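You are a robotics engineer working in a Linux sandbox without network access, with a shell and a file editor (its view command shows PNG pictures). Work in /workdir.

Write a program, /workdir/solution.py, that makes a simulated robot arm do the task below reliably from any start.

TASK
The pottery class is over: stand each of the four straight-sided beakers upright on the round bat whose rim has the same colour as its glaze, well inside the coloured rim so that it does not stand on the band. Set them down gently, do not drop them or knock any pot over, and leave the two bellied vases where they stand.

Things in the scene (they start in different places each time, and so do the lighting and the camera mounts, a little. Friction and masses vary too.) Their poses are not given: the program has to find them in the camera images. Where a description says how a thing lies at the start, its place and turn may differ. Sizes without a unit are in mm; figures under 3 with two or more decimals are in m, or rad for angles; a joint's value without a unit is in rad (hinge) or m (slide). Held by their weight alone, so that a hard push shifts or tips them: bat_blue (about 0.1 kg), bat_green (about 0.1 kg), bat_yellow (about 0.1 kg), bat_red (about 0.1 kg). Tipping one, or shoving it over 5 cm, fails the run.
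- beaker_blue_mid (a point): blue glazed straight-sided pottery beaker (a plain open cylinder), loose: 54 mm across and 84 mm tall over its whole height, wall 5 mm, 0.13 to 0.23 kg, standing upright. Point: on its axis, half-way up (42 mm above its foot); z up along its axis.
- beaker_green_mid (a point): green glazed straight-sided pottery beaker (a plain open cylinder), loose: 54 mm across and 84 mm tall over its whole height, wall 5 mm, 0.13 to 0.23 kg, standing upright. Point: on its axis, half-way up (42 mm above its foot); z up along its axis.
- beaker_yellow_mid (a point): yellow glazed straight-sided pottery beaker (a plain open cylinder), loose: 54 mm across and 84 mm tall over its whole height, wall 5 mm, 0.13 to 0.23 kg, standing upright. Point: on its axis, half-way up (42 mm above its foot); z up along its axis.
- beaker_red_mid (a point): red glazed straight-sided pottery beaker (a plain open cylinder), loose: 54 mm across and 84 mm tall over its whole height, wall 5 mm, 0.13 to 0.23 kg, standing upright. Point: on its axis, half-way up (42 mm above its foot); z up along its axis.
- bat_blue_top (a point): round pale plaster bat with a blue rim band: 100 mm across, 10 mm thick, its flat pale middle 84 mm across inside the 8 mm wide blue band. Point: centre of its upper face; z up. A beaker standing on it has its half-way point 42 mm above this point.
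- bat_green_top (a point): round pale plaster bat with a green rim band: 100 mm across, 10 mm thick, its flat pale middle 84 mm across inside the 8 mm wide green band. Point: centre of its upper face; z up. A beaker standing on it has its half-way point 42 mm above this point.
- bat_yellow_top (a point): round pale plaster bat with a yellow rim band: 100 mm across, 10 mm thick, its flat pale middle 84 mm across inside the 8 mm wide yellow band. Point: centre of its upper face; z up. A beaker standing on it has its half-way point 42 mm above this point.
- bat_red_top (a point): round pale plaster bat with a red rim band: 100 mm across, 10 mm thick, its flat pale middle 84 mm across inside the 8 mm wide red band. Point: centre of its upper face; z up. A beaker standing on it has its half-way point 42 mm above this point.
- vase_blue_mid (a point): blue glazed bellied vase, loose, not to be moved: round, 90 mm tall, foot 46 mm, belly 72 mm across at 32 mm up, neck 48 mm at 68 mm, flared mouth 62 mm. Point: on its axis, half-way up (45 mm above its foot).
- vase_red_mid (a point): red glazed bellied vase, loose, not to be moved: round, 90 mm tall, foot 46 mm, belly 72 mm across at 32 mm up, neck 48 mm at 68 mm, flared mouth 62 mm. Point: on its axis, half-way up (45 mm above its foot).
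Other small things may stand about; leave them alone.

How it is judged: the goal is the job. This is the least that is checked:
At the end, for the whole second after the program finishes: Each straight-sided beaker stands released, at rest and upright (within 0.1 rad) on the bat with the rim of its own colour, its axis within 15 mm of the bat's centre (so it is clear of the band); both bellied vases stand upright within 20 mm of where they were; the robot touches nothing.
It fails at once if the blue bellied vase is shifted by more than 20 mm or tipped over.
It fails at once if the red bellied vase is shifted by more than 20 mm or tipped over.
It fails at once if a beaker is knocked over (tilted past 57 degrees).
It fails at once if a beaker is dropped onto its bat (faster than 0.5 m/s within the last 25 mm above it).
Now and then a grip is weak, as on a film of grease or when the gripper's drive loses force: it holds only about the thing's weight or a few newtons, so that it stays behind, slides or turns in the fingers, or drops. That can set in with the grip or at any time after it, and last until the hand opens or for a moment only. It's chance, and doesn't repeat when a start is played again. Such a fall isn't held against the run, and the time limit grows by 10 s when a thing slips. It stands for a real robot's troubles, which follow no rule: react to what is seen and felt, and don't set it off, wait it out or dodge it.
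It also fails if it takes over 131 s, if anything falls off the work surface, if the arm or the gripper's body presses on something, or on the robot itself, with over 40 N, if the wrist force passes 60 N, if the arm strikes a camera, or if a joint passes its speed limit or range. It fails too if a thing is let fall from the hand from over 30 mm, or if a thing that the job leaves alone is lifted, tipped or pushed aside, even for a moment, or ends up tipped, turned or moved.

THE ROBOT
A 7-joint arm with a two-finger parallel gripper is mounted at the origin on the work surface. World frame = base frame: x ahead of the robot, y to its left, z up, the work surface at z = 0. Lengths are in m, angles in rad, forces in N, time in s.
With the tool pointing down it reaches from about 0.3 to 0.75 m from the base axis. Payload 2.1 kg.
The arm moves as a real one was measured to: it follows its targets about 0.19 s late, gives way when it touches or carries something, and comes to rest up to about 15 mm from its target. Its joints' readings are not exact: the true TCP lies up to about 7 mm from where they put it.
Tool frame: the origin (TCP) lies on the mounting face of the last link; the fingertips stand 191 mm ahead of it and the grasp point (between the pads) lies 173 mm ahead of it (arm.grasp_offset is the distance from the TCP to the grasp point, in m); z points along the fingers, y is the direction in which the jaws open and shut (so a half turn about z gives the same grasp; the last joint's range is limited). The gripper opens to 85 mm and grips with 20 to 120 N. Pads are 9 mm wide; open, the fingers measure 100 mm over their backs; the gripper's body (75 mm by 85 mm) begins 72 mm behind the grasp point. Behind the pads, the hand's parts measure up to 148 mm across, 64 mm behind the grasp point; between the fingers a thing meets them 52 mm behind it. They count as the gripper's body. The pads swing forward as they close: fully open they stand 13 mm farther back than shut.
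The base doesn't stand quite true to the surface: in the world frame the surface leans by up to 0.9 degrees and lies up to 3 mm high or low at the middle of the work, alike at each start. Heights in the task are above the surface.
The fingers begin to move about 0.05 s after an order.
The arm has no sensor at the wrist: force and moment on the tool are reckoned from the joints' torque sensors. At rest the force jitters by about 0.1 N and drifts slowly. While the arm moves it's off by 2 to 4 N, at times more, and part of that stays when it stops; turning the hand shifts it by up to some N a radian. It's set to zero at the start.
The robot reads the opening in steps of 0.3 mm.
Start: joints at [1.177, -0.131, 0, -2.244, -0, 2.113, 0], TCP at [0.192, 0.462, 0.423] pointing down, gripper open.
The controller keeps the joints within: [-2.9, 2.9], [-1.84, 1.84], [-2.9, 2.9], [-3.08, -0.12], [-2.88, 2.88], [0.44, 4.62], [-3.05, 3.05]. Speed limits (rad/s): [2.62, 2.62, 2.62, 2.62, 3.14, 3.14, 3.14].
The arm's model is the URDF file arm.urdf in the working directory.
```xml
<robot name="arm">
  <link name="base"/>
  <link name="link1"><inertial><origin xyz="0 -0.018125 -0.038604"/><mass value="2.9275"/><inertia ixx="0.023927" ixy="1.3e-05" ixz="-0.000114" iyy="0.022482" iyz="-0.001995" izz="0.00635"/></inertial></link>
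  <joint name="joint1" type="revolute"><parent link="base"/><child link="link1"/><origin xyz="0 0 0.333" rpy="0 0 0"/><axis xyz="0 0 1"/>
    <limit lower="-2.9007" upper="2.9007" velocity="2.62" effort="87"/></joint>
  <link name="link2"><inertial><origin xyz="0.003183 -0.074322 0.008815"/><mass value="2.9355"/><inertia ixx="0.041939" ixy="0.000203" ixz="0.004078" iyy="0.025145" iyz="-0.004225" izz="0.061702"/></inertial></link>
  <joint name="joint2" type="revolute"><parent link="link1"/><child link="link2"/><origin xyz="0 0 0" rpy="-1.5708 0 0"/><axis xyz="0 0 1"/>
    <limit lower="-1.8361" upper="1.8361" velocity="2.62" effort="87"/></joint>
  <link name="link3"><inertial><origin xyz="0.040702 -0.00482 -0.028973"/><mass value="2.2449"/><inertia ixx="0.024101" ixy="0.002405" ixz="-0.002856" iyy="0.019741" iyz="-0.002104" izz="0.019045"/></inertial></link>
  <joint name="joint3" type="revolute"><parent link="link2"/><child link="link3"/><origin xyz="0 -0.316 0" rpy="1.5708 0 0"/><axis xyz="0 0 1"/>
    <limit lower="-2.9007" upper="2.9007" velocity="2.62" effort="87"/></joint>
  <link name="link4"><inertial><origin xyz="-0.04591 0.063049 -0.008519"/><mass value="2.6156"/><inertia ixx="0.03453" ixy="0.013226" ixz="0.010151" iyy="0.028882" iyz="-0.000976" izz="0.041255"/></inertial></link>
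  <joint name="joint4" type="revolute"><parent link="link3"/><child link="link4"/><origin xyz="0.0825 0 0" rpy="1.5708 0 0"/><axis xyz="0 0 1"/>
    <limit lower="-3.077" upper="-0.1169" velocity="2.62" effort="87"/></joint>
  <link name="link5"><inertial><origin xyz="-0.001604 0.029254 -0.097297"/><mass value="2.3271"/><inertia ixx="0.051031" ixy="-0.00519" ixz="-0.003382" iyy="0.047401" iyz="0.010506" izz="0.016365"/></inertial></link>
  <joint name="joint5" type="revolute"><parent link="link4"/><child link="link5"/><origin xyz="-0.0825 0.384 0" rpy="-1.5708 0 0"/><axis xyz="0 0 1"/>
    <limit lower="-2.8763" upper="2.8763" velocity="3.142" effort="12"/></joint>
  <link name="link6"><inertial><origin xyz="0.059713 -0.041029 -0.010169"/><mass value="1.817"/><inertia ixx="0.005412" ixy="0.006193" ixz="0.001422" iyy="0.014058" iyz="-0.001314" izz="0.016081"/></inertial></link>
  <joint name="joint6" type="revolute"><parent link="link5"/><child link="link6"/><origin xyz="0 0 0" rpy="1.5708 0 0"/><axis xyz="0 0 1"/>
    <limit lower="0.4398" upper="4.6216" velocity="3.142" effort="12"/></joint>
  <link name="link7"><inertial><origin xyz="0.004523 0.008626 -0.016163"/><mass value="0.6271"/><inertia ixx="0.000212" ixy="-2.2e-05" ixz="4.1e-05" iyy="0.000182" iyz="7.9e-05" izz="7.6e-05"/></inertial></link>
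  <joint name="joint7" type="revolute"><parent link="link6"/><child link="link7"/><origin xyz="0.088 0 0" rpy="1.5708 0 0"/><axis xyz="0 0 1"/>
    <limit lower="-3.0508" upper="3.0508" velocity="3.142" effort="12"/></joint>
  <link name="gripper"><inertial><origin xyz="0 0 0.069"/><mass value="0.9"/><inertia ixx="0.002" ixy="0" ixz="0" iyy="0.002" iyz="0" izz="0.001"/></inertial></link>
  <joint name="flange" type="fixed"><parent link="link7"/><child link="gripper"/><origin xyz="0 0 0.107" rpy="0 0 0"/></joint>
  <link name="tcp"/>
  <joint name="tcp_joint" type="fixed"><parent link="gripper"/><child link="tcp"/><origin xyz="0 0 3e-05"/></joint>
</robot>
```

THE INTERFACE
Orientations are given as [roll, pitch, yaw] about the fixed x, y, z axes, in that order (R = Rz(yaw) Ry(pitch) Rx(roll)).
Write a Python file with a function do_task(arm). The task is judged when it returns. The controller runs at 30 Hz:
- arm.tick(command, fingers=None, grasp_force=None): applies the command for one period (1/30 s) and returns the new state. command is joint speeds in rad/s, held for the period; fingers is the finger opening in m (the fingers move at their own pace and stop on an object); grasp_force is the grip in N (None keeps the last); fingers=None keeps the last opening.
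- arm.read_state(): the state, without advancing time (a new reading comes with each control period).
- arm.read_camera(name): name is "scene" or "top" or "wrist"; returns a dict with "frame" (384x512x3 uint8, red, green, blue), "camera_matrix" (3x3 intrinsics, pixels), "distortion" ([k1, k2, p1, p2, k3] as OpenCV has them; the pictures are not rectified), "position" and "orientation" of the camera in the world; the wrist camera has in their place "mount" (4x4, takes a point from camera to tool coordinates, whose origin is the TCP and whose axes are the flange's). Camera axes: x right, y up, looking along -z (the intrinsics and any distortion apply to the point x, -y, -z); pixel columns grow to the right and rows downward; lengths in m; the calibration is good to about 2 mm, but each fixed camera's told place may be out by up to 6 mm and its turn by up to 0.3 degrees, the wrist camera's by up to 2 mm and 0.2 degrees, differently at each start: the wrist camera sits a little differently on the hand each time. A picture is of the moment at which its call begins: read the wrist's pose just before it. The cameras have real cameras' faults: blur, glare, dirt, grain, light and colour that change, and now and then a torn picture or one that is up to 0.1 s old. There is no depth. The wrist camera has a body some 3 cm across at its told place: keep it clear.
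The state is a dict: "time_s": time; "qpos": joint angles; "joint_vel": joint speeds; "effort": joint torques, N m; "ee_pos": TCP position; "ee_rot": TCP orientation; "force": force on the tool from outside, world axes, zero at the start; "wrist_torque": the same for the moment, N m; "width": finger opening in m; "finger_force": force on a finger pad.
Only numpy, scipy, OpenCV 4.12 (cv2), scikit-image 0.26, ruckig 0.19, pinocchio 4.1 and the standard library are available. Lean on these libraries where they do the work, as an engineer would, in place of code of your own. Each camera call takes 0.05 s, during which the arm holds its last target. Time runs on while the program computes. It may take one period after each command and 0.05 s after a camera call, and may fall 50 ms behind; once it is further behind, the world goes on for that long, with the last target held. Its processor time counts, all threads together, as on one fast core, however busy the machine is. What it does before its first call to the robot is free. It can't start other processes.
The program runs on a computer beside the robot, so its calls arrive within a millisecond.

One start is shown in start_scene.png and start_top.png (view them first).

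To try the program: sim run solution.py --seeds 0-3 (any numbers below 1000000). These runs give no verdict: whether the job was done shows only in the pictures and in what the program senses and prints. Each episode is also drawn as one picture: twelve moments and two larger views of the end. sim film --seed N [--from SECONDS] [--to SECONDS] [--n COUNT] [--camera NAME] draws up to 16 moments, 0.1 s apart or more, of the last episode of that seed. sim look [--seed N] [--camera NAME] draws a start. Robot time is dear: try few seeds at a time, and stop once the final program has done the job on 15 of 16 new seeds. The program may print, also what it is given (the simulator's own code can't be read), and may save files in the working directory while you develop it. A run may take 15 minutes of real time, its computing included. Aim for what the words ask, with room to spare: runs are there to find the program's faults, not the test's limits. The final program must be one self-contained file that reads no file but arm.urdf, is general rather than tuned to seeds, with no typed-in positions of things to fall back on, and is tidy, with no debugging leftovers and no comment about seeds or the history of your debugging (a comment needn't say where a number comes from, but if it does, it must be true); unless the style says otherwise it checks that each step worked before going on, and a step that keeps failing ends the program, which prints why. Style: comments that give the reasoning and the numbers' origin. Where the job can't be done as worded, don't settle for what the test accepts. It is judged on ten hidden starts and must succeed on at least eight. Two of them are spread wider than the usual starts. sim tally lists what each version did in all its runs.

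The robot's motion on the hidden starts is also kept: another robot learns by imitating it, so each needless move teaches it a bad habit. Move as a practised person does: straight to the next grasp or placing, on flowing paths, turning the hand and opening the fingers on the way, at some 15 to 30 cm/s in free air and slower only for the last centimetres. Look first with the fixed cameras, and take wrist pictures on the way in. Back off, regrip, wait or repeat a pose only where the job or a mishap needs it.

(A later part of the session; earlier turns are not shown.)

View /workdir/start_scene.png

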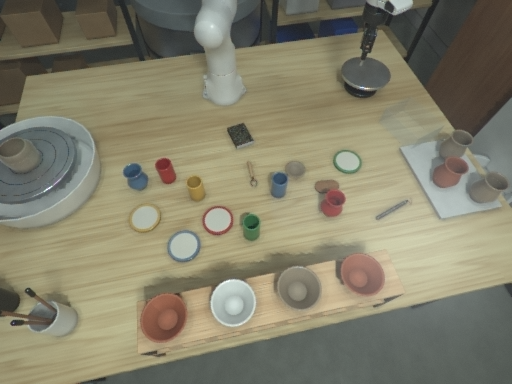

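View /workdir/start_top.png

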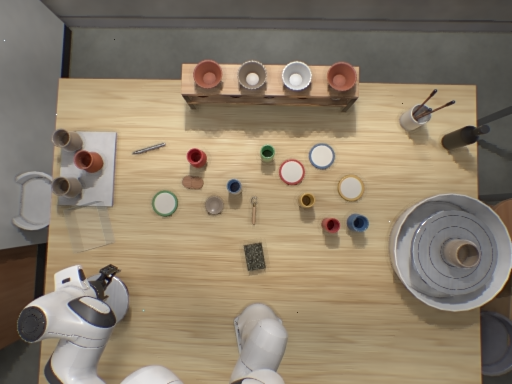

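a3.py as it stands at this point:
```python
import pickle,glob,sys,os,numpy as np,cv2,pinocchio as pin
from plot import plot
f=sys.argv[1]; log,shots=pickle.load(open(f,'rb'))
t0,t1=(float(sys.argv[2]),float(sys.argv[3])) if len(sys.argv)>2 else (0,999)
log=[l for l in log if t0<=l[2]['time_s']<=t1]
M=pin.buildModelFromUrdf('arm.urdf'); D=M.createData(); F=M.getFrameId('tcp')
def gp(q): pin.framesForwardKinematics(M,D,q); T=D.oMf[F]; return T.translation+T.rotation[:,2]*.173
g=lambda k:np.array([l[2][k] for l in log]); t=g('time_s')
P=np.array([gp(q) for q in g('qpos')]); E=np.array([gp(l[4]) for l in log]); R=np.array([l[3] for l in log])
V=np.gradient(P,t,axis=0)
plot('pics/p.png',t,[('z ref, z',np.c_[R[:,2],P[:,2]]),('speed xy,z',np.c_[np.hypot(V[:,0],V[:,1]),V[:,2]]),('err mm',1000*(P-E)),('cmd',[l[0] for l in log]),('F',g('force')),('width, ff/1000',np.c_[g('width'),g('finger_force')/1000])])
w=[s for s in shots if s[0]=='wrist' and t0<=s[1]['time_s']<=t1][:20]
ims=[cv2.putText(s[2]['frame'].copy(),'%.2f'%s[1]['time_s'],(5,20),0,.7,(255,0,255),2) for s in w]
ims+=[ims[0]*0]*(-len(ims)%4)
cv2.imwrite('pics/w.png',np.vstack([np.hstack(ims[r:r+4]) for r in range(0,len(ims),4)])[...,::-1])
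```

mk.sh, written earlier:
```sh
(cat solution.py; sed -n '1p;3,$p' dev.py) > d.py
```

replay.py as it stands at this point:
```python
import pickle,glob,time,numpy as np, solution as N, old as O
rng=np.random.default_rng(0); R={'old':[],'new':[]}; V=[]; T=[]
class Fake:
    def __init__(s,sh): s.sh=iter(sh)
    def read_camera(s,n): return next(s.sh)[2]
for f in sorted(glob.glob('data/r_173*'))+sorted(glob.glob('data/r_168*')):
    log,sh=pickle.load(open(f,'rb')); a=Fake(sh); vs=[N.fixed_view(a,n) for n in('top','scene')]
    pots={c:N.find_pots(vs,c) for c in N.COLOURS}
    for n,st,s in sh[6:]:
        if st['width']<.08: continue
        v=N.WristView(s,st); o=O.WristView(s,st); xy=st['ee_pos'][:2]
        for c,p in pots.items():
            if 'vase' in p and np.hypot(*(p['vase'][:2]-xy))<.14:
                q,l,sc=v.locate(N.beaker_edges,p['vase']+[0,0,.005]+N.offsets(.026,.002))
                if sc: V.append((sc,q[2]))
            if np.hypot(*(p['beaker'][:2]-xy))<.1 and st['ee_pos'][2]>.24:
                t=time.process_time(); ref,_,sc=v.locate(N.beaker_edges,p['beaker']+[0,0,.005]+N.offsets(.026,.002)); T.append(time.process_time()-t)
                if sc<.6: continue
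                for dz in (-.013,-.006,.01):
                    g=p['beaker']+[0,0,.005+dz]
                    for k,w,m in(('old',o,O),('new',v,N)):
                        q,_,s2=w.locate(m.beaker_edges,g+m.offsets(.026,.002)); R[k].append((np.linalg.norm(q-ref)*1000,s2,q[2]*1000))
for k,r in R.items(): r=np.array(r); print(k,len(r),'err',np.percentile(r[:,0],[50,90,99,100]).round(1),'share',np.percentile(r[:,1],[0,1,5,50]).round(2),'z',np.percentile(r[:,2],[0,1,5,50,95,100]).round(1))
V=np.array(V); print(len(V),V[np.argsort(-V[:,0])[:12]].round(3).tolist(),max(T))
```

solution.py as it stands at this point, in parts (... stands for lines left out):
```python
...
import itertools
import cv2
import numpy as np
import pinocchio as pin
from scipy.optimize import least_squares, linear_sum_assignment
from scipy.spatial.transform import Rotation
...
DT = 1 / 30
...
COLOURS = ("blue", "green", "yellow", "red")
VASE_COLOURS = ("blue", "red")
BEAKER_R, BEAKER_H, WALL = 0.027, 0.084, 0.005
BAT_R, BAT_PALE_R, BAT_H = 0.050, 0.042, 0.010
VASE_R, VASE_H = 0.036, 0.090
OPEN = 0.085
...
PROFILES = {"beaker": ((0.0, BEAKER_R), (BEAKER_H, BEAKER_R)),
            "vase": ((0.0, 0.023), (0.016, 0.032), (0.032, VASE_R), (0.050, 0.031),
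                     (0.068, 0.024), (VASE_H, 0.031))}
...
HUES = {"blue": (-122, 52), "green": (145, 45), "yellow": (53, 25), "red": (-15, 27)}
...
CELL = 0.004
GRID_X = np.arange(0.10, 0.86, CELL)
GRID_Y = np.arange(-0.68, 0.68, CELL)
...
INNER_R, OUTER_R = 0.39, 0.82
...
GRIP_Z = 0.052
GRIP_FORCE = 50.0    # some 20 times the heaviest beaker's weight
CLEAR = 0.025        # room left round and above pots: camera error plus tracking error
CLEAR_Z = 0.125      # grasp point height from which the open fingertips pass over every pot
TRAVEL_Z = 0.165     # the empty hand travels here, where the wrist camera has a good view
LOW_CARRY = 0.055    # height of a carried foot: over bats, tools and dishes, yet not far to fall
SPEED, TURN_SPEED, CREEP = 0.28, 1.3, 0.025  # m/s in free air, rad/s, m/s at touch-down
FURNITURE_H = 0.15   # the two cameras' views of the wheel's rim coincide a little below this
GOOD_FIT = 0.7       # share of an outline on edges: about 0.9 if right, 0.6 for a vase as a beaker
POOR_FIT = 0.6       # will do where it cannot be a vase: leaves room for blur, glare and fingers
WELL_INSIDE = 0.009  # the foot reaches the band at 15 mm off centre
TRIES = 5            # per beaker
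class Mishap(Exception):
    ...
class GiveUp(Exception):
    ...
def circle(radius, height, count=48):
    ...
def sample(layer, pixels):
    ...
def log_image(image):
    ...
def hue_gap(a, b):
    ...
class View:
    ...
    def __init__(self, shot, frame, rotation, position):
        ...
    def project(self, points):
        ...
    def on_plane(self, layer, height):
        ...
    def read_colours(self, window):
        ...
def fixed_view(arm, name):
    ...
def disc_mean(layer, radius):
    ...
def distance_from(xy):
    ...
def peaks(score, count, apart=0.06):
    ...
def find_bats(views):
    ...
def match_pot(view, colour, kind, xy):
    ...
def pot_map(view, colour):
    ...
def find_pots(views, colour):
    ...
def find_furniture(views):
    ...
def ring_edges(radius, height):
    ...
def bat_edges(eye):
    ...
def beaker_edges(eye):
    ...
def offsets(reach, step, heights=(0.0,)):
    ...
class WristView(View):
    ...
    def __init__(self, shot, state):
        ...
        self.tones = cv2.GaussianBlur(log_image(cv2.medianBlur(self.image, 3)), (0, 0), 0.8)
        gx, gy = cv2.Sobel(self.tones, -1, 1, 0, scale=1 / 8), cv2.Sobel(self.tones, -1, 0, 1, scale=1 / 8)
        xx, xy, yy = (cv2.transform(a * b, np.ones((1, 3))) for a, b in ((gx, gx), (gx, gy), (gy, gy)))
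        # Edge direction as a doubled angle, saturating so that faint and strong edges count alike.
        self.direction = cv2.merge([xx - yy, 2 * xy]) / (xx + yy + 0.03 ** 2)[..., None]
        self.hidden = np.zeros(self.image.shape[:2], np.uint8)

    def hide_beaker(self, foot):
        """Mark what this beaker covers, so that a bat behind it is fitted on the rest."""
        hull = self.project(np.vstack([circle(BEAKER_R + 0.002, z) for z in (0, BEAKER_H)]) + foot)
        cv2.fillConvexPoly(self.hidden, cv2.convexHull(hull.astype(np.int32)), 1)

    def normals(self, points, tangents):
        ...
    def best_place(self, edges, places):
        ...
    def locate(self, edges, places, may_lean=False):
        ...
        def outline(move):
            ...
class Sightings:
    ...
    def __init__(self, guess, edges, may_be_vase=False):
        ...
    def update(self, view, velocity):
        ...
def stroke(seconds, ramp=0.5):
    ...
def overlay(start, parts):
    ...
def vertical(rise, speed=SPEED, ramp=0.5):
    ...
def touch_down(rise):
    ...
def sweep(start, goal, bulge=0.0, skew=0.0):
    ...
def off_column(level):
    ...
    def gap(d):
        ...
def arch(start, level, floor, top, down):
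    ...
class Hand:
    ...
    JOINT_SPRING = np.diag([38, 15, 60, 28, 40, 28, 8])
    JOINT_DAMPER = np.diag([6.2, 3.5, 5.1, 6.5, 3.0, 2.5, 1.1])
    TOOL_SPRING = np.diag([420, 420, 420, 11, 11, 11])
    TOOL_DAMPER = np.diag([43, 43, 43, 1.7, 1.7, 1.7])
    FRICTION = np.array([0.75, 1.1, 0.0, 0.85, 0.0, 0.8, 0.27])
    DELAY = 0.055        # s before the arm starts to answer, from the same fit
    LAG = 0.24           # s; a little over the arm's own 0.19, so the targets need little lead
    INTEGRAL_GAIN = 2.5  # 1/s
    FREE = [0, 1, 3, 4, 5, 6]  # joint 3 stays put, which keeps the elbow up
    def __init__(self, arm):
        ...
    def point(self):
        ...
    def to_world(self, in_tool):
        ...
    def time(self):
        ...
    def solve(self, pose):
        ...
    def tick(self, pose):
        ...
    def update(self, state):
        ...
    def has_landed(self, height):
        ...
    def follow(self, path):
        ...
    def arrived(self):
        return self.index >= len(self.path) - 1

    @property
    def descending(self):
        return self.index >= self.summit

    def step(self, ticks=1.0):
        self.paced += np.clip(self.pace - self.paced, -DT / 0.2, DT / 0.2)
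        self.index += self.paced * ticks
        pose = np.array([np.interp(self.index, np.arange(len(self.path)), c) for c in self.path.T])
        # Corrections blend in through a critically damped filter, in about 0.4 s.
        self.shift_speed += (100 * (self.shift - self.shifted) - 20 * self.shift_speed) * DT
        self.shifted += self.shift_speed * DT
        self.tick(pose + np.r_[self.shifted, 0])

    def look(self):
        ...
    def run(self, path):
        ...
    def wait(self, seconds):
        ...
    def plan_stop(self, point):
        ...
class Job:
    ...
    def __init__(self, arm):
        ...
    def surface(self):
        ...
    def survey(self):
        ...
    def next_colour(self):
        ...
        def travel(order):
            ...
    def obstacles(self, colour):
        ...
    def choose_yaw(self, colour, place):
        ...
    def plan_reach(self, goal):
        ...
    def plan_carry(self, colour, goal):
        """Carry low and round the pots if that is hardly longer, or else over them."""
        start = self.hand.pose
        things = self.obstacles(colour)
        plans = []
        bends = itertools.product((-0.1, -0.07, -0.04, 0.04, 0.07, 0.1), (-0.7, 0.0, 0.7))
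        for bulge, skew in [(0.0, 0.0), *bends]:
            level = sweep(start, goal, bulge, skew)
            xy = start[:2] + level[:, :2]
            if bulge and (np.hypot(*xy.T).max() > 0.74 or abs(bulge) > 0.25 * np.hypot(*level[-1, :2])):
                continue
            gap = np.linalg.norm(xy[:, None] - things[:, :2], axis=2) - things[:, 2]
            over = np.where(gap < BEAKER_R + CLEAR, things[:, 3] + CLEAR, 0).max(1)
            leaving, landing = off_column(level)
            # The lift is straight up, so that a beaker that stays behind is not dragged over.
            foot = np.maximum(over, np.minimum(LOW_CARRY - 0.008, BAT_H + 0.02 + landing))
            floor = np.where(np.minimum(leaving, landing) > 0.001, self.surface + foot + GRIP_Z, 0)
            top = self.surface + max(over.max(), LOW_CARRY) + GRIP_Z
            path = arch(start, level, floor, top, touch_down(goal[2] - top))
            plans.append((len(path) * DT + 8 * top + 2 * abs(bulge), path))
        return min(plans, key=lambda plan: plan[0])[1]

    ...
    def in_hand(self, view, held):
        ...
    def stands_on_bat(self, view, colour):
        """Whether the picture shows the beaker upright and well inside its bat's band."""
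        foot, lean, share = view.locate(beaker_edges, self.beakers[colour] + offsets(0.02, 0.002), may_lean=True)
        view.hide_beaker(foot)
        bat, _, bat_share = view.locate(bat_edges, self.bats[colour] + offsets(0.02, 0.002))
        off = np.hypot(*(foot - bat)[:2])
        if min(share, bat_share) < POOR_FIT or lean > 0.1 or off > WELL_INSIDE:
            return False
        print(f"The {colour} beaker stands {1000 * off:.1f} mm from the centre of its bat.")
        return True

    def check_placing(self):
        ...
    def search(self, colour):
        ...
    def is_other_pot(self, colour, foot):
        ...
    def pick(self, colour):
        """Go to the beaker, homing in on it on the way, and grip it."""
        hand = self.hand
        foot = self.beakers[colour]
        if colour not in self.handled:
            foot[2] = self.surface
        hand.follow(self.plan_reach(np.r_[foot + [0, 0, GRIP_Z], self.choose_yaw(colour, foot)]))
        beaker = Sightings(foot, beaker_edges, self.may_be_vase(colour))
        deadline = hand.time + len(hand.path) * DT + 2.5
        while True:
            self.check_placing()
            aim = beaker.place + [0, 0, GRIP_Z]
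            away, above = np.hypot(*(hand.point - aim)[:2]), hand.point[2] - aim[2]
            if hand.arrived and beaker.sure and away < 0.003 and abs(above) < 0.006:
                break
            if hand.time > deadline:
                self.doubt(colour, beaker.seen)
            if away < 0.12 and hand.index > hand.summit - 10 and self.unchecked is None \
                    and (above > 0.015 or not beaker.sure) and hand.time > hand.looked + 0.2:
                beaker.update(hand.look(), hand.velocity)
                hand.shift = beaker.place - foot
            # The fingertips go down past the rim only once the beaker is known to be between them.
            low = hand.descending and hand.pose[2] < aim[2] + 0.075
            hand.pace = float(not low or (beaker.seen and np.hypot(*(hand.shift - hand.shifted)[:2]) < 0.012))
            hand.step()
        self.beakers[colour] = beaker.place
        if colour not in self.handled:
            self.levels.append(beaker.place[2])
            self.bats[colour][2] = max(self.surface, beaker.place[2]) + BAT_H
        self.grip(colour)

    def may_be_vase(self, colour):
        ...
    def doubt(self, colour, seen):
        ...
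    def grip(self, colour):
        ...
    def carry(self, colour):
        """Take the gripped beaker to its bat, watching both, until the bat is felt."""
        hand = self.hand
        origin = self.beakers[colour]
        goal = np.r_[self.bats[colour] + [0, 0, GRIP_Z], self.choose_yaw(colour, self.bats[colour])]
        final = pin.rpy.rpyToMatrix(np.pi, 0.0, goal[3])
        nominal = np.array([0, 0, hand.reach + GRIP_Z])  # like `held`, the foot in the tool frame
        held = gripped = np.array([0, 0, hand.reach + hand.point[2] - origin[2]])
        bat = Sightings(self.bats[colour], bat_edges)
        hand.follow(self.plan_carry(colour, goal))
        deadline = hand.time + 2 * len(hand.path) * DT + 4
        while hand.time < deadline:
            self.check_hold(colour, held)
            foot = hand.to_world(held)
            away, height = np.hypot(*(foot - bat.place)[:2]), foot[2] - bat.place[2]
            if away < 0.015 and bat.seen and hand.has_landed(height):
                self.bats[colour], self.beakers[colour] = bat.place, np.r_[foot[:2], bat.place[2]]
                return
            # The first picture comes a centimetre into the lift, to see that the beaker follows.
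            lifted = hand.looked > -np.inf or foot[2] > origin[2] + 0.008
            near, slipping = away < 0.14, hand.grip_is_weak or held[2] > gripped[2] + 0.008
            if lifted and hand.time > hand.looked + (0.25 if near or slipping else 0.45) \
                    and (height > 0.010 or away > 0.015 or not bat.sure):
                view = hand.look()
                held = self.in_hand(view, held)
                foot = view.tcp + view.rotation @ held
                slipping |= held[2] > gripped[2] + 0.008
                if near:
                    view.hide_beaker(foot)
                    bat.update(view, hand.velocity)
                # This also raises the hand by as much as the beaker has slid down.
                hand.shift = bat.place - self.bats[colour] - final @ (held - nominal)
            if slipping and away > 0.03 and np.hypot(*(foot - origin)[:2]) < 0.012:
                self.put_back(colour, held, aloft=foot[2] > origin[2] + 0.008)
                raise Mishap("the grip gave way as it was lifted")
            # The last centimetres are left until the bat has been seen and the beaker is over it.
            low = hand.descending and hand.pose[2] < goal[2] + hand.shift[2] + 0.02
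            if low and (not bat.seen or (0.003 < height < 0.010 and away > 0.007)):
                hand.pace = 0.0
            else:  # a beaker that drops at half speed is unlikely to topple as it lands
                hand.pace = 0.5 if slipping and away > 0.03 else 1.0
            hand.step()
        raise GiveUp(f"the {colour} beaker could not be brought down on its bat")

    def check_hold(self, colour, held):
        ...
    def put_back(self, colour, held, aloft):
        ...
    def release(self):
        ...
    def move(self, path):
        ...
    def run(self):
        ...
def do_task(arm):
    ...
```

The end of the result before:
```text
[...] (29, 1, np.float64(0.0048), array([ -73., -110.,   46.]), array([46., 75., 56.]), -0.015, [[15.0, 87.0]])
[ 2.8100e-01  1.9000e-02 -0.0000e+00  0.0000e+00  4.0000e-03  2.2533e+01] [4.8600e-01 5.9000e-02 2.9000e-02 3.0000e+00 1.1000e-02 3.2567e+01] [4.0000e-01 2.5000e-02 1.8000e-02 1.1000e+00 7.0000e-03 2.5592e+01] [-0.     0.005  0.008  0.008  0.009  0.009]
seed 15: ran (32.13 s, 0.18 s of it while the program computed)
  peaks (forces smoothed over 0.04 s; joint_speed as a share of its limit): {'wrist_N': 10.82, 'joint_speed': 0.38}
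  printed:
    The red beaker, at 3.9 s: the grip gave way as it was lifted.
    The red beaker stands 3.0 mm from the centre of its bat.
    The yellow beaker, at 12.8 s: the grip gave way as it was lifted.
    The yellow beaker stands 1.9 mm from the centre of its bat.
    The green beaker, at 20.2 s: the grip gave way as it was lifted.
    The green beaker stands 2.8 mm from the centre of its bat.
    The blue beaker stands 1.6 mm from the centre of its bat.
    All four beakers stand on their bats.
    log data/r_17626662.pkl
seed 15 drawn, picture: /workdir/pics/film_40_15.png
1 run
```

```bash
cd /workdir; python3 - <<'E'
s=open('solution.py').read()
a="            over = np.where(gap < BEAKER_R + CLEAR, things[:, 3] + CLEAR, 0).max(1)\n"
assert a in s
s=s.replace(a,'''            # The fingers stand 9 mm out from the beaker; at either end the yaw allows for them.
            needed = np.clip(np.minimum(gap[0], gap[-1]) - 0.002, BEAKER_R + CLEAR, BEAKER_R + 0.009 + CLEAR)
            over = np.where(gap < needed, things[:, 3] + CLEAR, 0).max(1)
''').replace("The fingers stand 9 mm out","The fingers stand some 9 mm out")
open('solution.py','w').write(s)
E
OMP_NUM_THREADS=1 python3 plantest.py; sim run solution.py --seeds 1000-1007 | tee f1.txt
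```

```text
[2.8100e-01 2.1000e-02 1.2000e-02 0.0000e+00 4.0000e-03 2.2533e+01] [4.8600e-01 5.9000e-02 2.9000e-02 3.0000e+00 1.2000e-02 3.2567e+01] [4.0000e-01 2.6000e-02 2.2000e-02 1.3000e+00 7.0000e-03 2.5608e+01] [0.012 0.013 0.014 0.015 0.015 0.015]
seed 1000: ran (24.32 s, 0.22 s of it while the program computed)
  peaks (forces smoothed over 0.04 s; joint_speed as a share of its limit): {'wrist_N': 11.4, 'joint_speed': 0.41}
  printed:
    The yellow beaker stands 3.5 mm from the centre of its bat.
    The red beaker stands 1.9 mm from the centre of its bat.
    The green beaker stands 2.8 mm from the centre of its bat.
    The blue beaker stands 2.7 mm from the centre of its bat.
    All four beakers stand on their bats.
seed 1001: ran (25.51 s, 0.21 s of it while the program computed)
  peaks (forces smoothed over 0.04 s; joint_speed as a share of its limit): {'wrist_N': 15.52, 'joint_speed': 0.51}
  printed:
    The blue beaker stands 0.7 mm from the centre of its bat.
    The red beaker stands 0.9 mm from the centre of its bat.
    The green beaker stands 3.4 mm from the centre of its bat.
    The yellow beaker stands 1.7 mm from the centre of its bat.
    All four beakers stand on their bats.
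seed 1002: ran (28.84 s, 0.21 s of it while the program computed)
  peaks (forces smoothed over 0.04 s; joint_speed as a share of its limit): {'wrist_N': 17.75, 'joint_speed': 0.35}
  printed:
    The red beaker stands 3.1 mm from the centre of its bat.
    The yellow beaker stands 2.5 mm from the centre of its bat.
    The blue beaker stands 2.7 mm from the centre of its bat.
    The green beaker, at 21.8 s: the grip gave way as it was lifted.
    The green beaker stands 1.7 mm from the centre of its bat.
    All four beakers stand on their bats.
seed 1003: ran (25.62 s, 0.2 s of it while the program computed)
  peaks (forces smoothed over 0.04 s; joint_speed as a share of its limit): {'wrist_N': 11.52, 'joint_speed': 0.38}
  printed:
    The red beaker stands 2.3 mm from the centre of its bat.
    The blue beaker stands 1.8 mm from the centre of its bat.
    The yellow beaker stands 2.0 mm from the centre of its bat.
    The green beaker stands 2.4 mm from the centre of its bat.
    All four beakers stand on their bats.
seed 1004: ran (24.86 s, 0.16 s of it while the program computed)
  peaks (forces smoothed over 0.04 s; joint_speed as a share of its limit): {'wrist_N': 16.56, 'joint_speed': 0.27}
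  printed:
    The green beaker stands 5.9 mm from the centre of its bat.
    The red beaker stands 8.7 mm from the centre of its bat.
    The yellow beaker stands 1.0 mm from the centre of its bat.
    The blue beaker stands 2.4 mm from the centre of its bat.
    All four beakers stand on their bats.
seed 1005: ran (23.83 s, 0.17 s of it while the program computed)
  peaks (forces smoothed over 0.04 s; joint_speed as a share of its limit): {'wrist_N': 12.32, 'joint_speed': 0.4}
  printed:
    The red beaker stands 0.6 mm from the centre of its bat.
    The blue beaker stands 1.7 mm from the centre of its bat.
    The yellow beaker stands 3.2 mm from the centre of its bat.
    The green beaker stands 3.7 mm from the centre of its bat.
    All four beakers stand on their bats.
seed 1006: ran (27.05 s, 0.15 s of it while the program computed)
  peaks (forces smoothed over 0.04 s; joint_speed as a share of its limit): {'wrist_N': 11.23, 'joint_speed': 0.34}
  printed:
    The yellow beaker stands 0.6 mm from the centre of its bat.
    The red beaker stands 5.4 mm from the centre of its bat.
    The blue beaker stands 0.7 mm from the centre of its bat.
    The green beaker stands 1.5 mm from the centre of its bat.
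    All four beakers stand on their bats.
seed 1007: ran (24.33 s, 0.2 s of it while the program computed)
  peaks (forces smoothed over 0.04 s; joint_speed as a share of its limit): {'wrist_N': 9.98, 'joint_speed': 0.35}
  printed:
    The green beaker stands 1.2 mm from the centre of its bat.
    The blue beaker stands 3.3 mm from the centre of its bat.
    The yellow beaker stands 1.8 mm from the centre of its bat.
    The red beaker stands 2.0 mm from the centre of its bat.
    All four beakers stand on their bats.
seed 1000 drawn, picture: /workdir/pics/film_48_1000.png
seed 1001 drawn, picture: /workdir/pics/film_48_1001.png
seed 1002 drawn, picture: /workdir/pics/film_48_1002.png
seed 1003 drawn, picture: /workdir/pics/film_48_1003.png
seed 1004 drawn, picture: /workdir/pics/film_48_1004.png
seed 1005 drawn, picture: /workdir/pics/film_48_1005.png
seed 1006 drawn, picture: /workdir/pics/film_48_1006.png
seed 1007 drawn, picture: /workdir/pics/film_48_1007.png
8 run
```

```bash
cd /workdir; sh mk.sh; sim run d.py --seeds 1004 > o4.txt; sed -n '1,/red beaker st/p' o4.txt; python3 a3.py $(grep -o 'data/r_[0-9]*.pkl' o4.txt) 2.5 13
```

View /workdir/pics/p.png

View /workdir/pics/w.png

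```text
seed 1004: ran (24.9 s, 0.2 s of it while the program computed)
  peaks (forces smoothed over 0.04 s; joint_speed as a share of its limit): {'wrist_N': 10.53, 'joint_speed': 0.27}
  printed:
       fit beaker_edges False 3.22 [424. -71. 201.] [ 440.4 -174.4    6.9] 0.003 0.88
       fit beaker_edges False 3.47 [ 433. -133.  163.] [ 438.1 -172.5    9.2] 0.015 0.94
       fit beaker_edges False 3.72 [ 440. -165.  128.] [ 437.3 -171.8    9.4] 0.014 0.98
       fit beaker_edges False 3.97 [ 443. -172.   92.] [ 437.4 -171.3    9.4] 0.01 1.0
       fit beaker_edges True 5.02 [ 437. -171.   78.] [ 438.5 -170.6   23.3] 0.009 0.95
       fit beaker_edges True 5.33 [ 447. -157.  107.] [ 447.3 -156.2   52. ] 0.007 0.95
       fit bat_edges False 5.33 [ 447. -157.  107.] [517.9 -80.1  27.5] 0.0 0.6
       fit beaker_edges True 5.65 [ 484. -106.  110.] [ 484.3 -104.5   55.4] 0.008 0.91
       fit bat_edges False 5.65 [ 484. -106.  110.] [499.2 -63.7  42.5] 0.0 0.0
       fit beaker_edges True 5.97 [513. -83.  95.] [511.7 -82.6  40.6] 0.016 0.89
       fit bat_edges False 5.97 [513. -83.  95.] [518.2 -55.2  19.7] 0.001 0.74
       fit beaker_edges True 6.28 [518. -77.  84.] [518.1 -76.7  29.6] 0.012 0.95
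       fit bat_edges False 6.28 [518. -77.  84.] [518.8 -54.2  16.7] 0.001 0.85
       fit beaker_edges True 7.4 [517. -55.  92.] [521.2 -57.5  14.2] 0.013 0.98
       fit bat_edges False 7.4 [517. -55.  92.] [519.6 -53.7  16.8] 0.001 0.98
    The green beaker stands 4.1 mm from the centre of its bat.
       fit beaker_edges False 8.72 [ 380. -292.  164.] [ 326.9 -390.4   12.7] 0.014 0.85
       fit beaker_edges False 8.97 [ 350. -348.  154.] [ 327.3 -385.9   12. ] 0.002 0.89
       fit beaker_edges False 9.22 [ 335. -380.  126.] [ 327.  -385.8   11.4] 0.016 0.98
       fit beaker_edges False 9.47 [ 332. -387.   92.] [ 327.6 -385.1   11.4] 0.008 0.98
       fit beaker_edges True 10.55 [ 328. -384.   78.] [ 328.4 -384.5   22.5] 0.007 0.95
       fit beaker_edges True 10.93 [ 345. -373.  111.] [ 345.1 -373.    56.4] 0.005 0.92
       fit bat_edges False 10.93 [ 345. -373.  111.] [ 439.7 -318.9   29.1] 0.001 0.63
       fit beaker_edges True 11.25 [ 401. -337.  116.] [ 400.8 -336.6   61.1] 0.006 0.91
       fit bat_edges False 11.25 [ 401. -337.  116.] [ 445.  -283.6   17.1] 0.0 0.0
       fit beaker_edges True 11.57 [ 435. -321.  102.] [ 432.4 -321.1   48.3] 0.019 0.89
       fit bat_edges False 11.57 [ 435. -321.  102.] [ 458.2 -300.7   20.2] 0.001 0.9
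       fit beaker_edges True 11.88 [ 443. -316.   86.] [ 442.3 -316.    31.3] 0.013 0.95
       fit bat_edges False 11.88 [ 443. -316.   86.] [ 458.8 -300.6   18.7] 0.001 0.98
       fit beaker_edges True 12.87 [ 458. -301.   96.] [ 457.9 -302.9   16.2] 0.015 0.98
       fit bat_edges False 12.87 [ 458. -301.   96.] [ 459.8 -300.6   19.9] 0.001 1.0
    The red beaker stands 3.0 mm from the centre of its bat.
```

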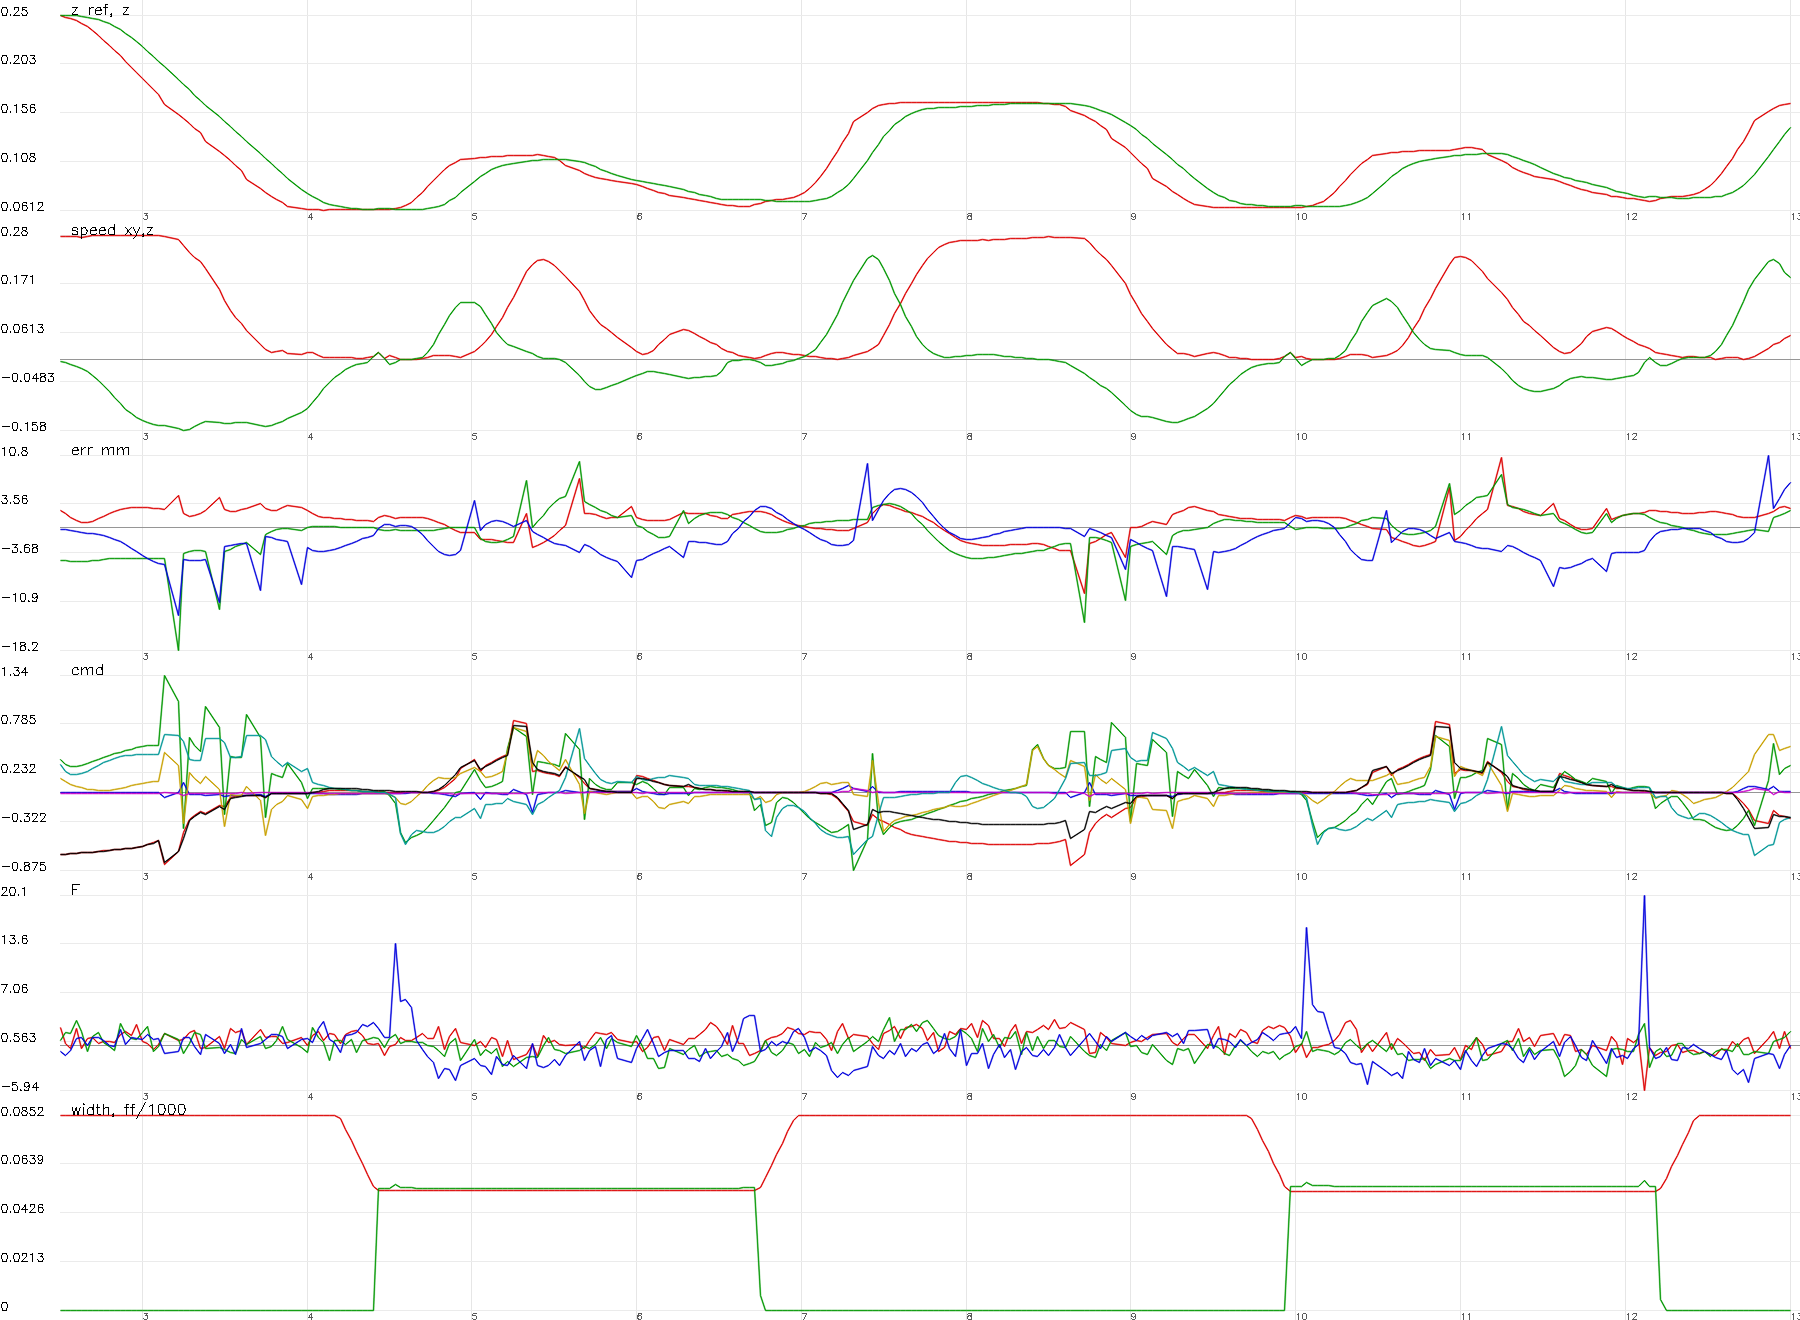

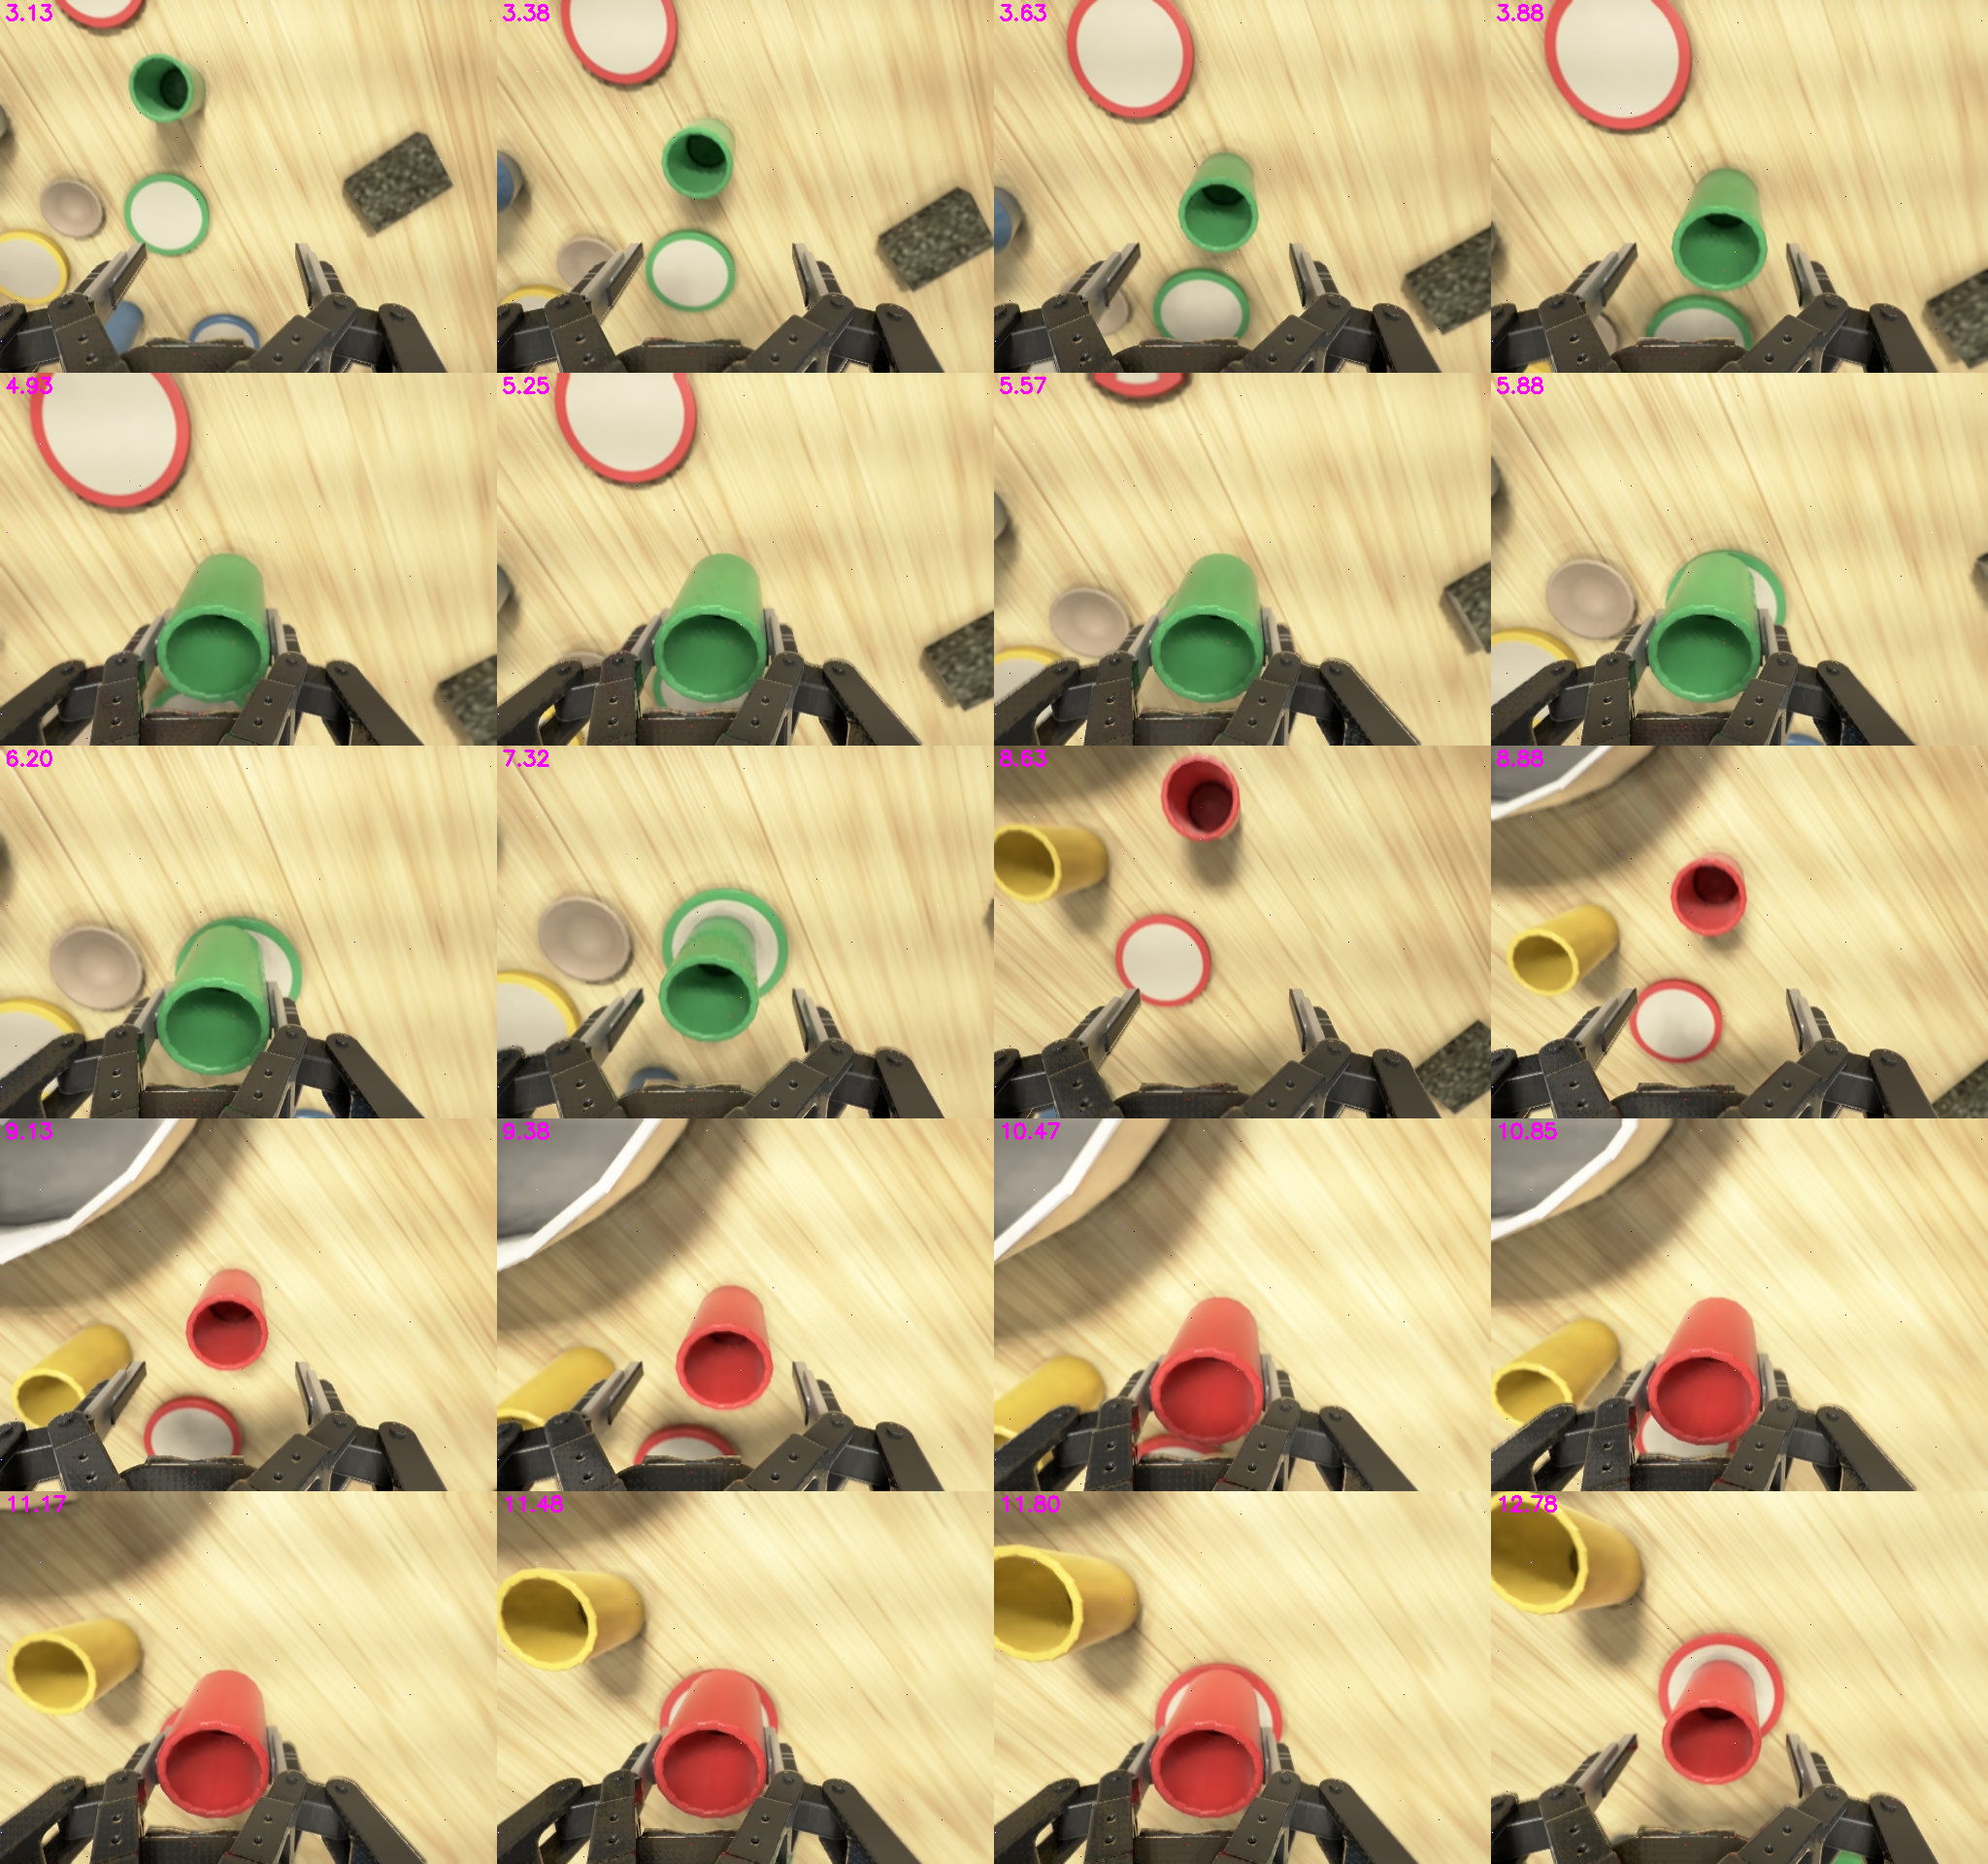

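```bash
cd /workdir; cp solution.py old.py; python3 - <<'E'
s=open('solution.py').read()
def rep(a,b):
    global s
    assert s.count(a)==1,(a,s.count(a)); s=s.replace(a,b)
rep('''        """Mark what this beaker covers, so that a bat behind it is fitted on the rest."""
''','''        """Mark what this beaker and the hand cover, so that a bat is fitted on the rest."""
        fingertip = self.project(self.tcp + self.rotation @ [-0.005, 0, 0.191])
        self.hidden[int(fingertip[1]):] = 1  # the hand fills the picture from there down
''')
s=s.replace("hide_beaker(","hide_foreground(")
rep('''            if low and (not bat.seen or (0.003 < height < 0.010 and away > 0.007)):
''','''            aimed = bat.seen and hand.pending < 0.005
            if low and (not aimed or (0.003 < height < 0.012 and (away > 0.007 or not bat.sure))):
''')
rep("np.hypot(*(hand.shift - hand.shifted)[:2]) < 0.012","hand.pending < 0.012")
rep('''    def step(self, ticks''','''    @property
    def pending(self):
        """How much of the sideways shift is still to be blended in."""
        return np.hypot(*(self.shift - self.shifted)[:2])

    def step(self, ticks''')
open('solution.py','w').write(s)
E
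cat > replay2.py <<'E'
import pickle,glob,numpy as np, solution as N, old as O
class Fake:
    def __init__(s,sh): s.sh=iter(sh)
    def read_camera(s,n): return next(s.sh)[2]
R={'old':[],'new':[]}
for f in sorted(glob.glob('data/r_17[3-9]*'))+sorted(glob.glob('data/r_168*')):
    log,sh=pickle.load(open(f,'rb')); a=Fake(sh); vs=[N.fixed_view(a,n) for n in('top','scene')]; bats=N.find_bats(vs)
    for n,st,s in sh[6:]:
        if st['width']>.06: continue
        for c,b in bats.items():
            d=np.hypot(*(b-st['ee_pos'])[:2])
            if d>.14: continue
            for k,m in(('old',O),('new',N)):
                v=m.WristView(s,st); (v.hide_beaker if k=='old' else v.hide_foreground)(v.tcp+v.rotation@[0,0,.226])
                p,_,sc=v.locate(m.bat_edges,b+[0,0,.007]+m.offsets(.026,.002)); R[k].append((d,np.hypot(*(p-b)[:2]),sc,p[2]))
for k,r in R.items():
    r=np.array(r); ok=r[:,2]>.6; bad=ok&(r[:,1]>.017)
    print(k,len(r),'accepted',ok.sum(),'false',bad.sum(),r[bad].round(3).tolist(),'close:',np.percentile(r[r[:,0]<.02,2],[0,2,10,50]).round(2),np.percentile(r[(r[:,0]<.02)&ok,3],[0,5,50,95,100]).round(4))
E
OMP_NUM_THREADS=1 python3 replay2.py
```

```text
old 320 accepted 274 false 3 [[0.133, 0.02, 0.652, 0.004], [0.086, 0.043, 0.625, 0.001], [0.124, 0.026, 0.633, 0.028]] close: [0.85 0.85 0.89 0.97] [0.0116 0.0131 0.0176 0.021  0.0218]
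new 320 accepted 251 false 1 [[0.106, 0.017, 0.838, 0.008]] close: [0.85 0.86 0.91 0.98] [0.0117 0.0129 0.0176 0.0212 0.0218]
```

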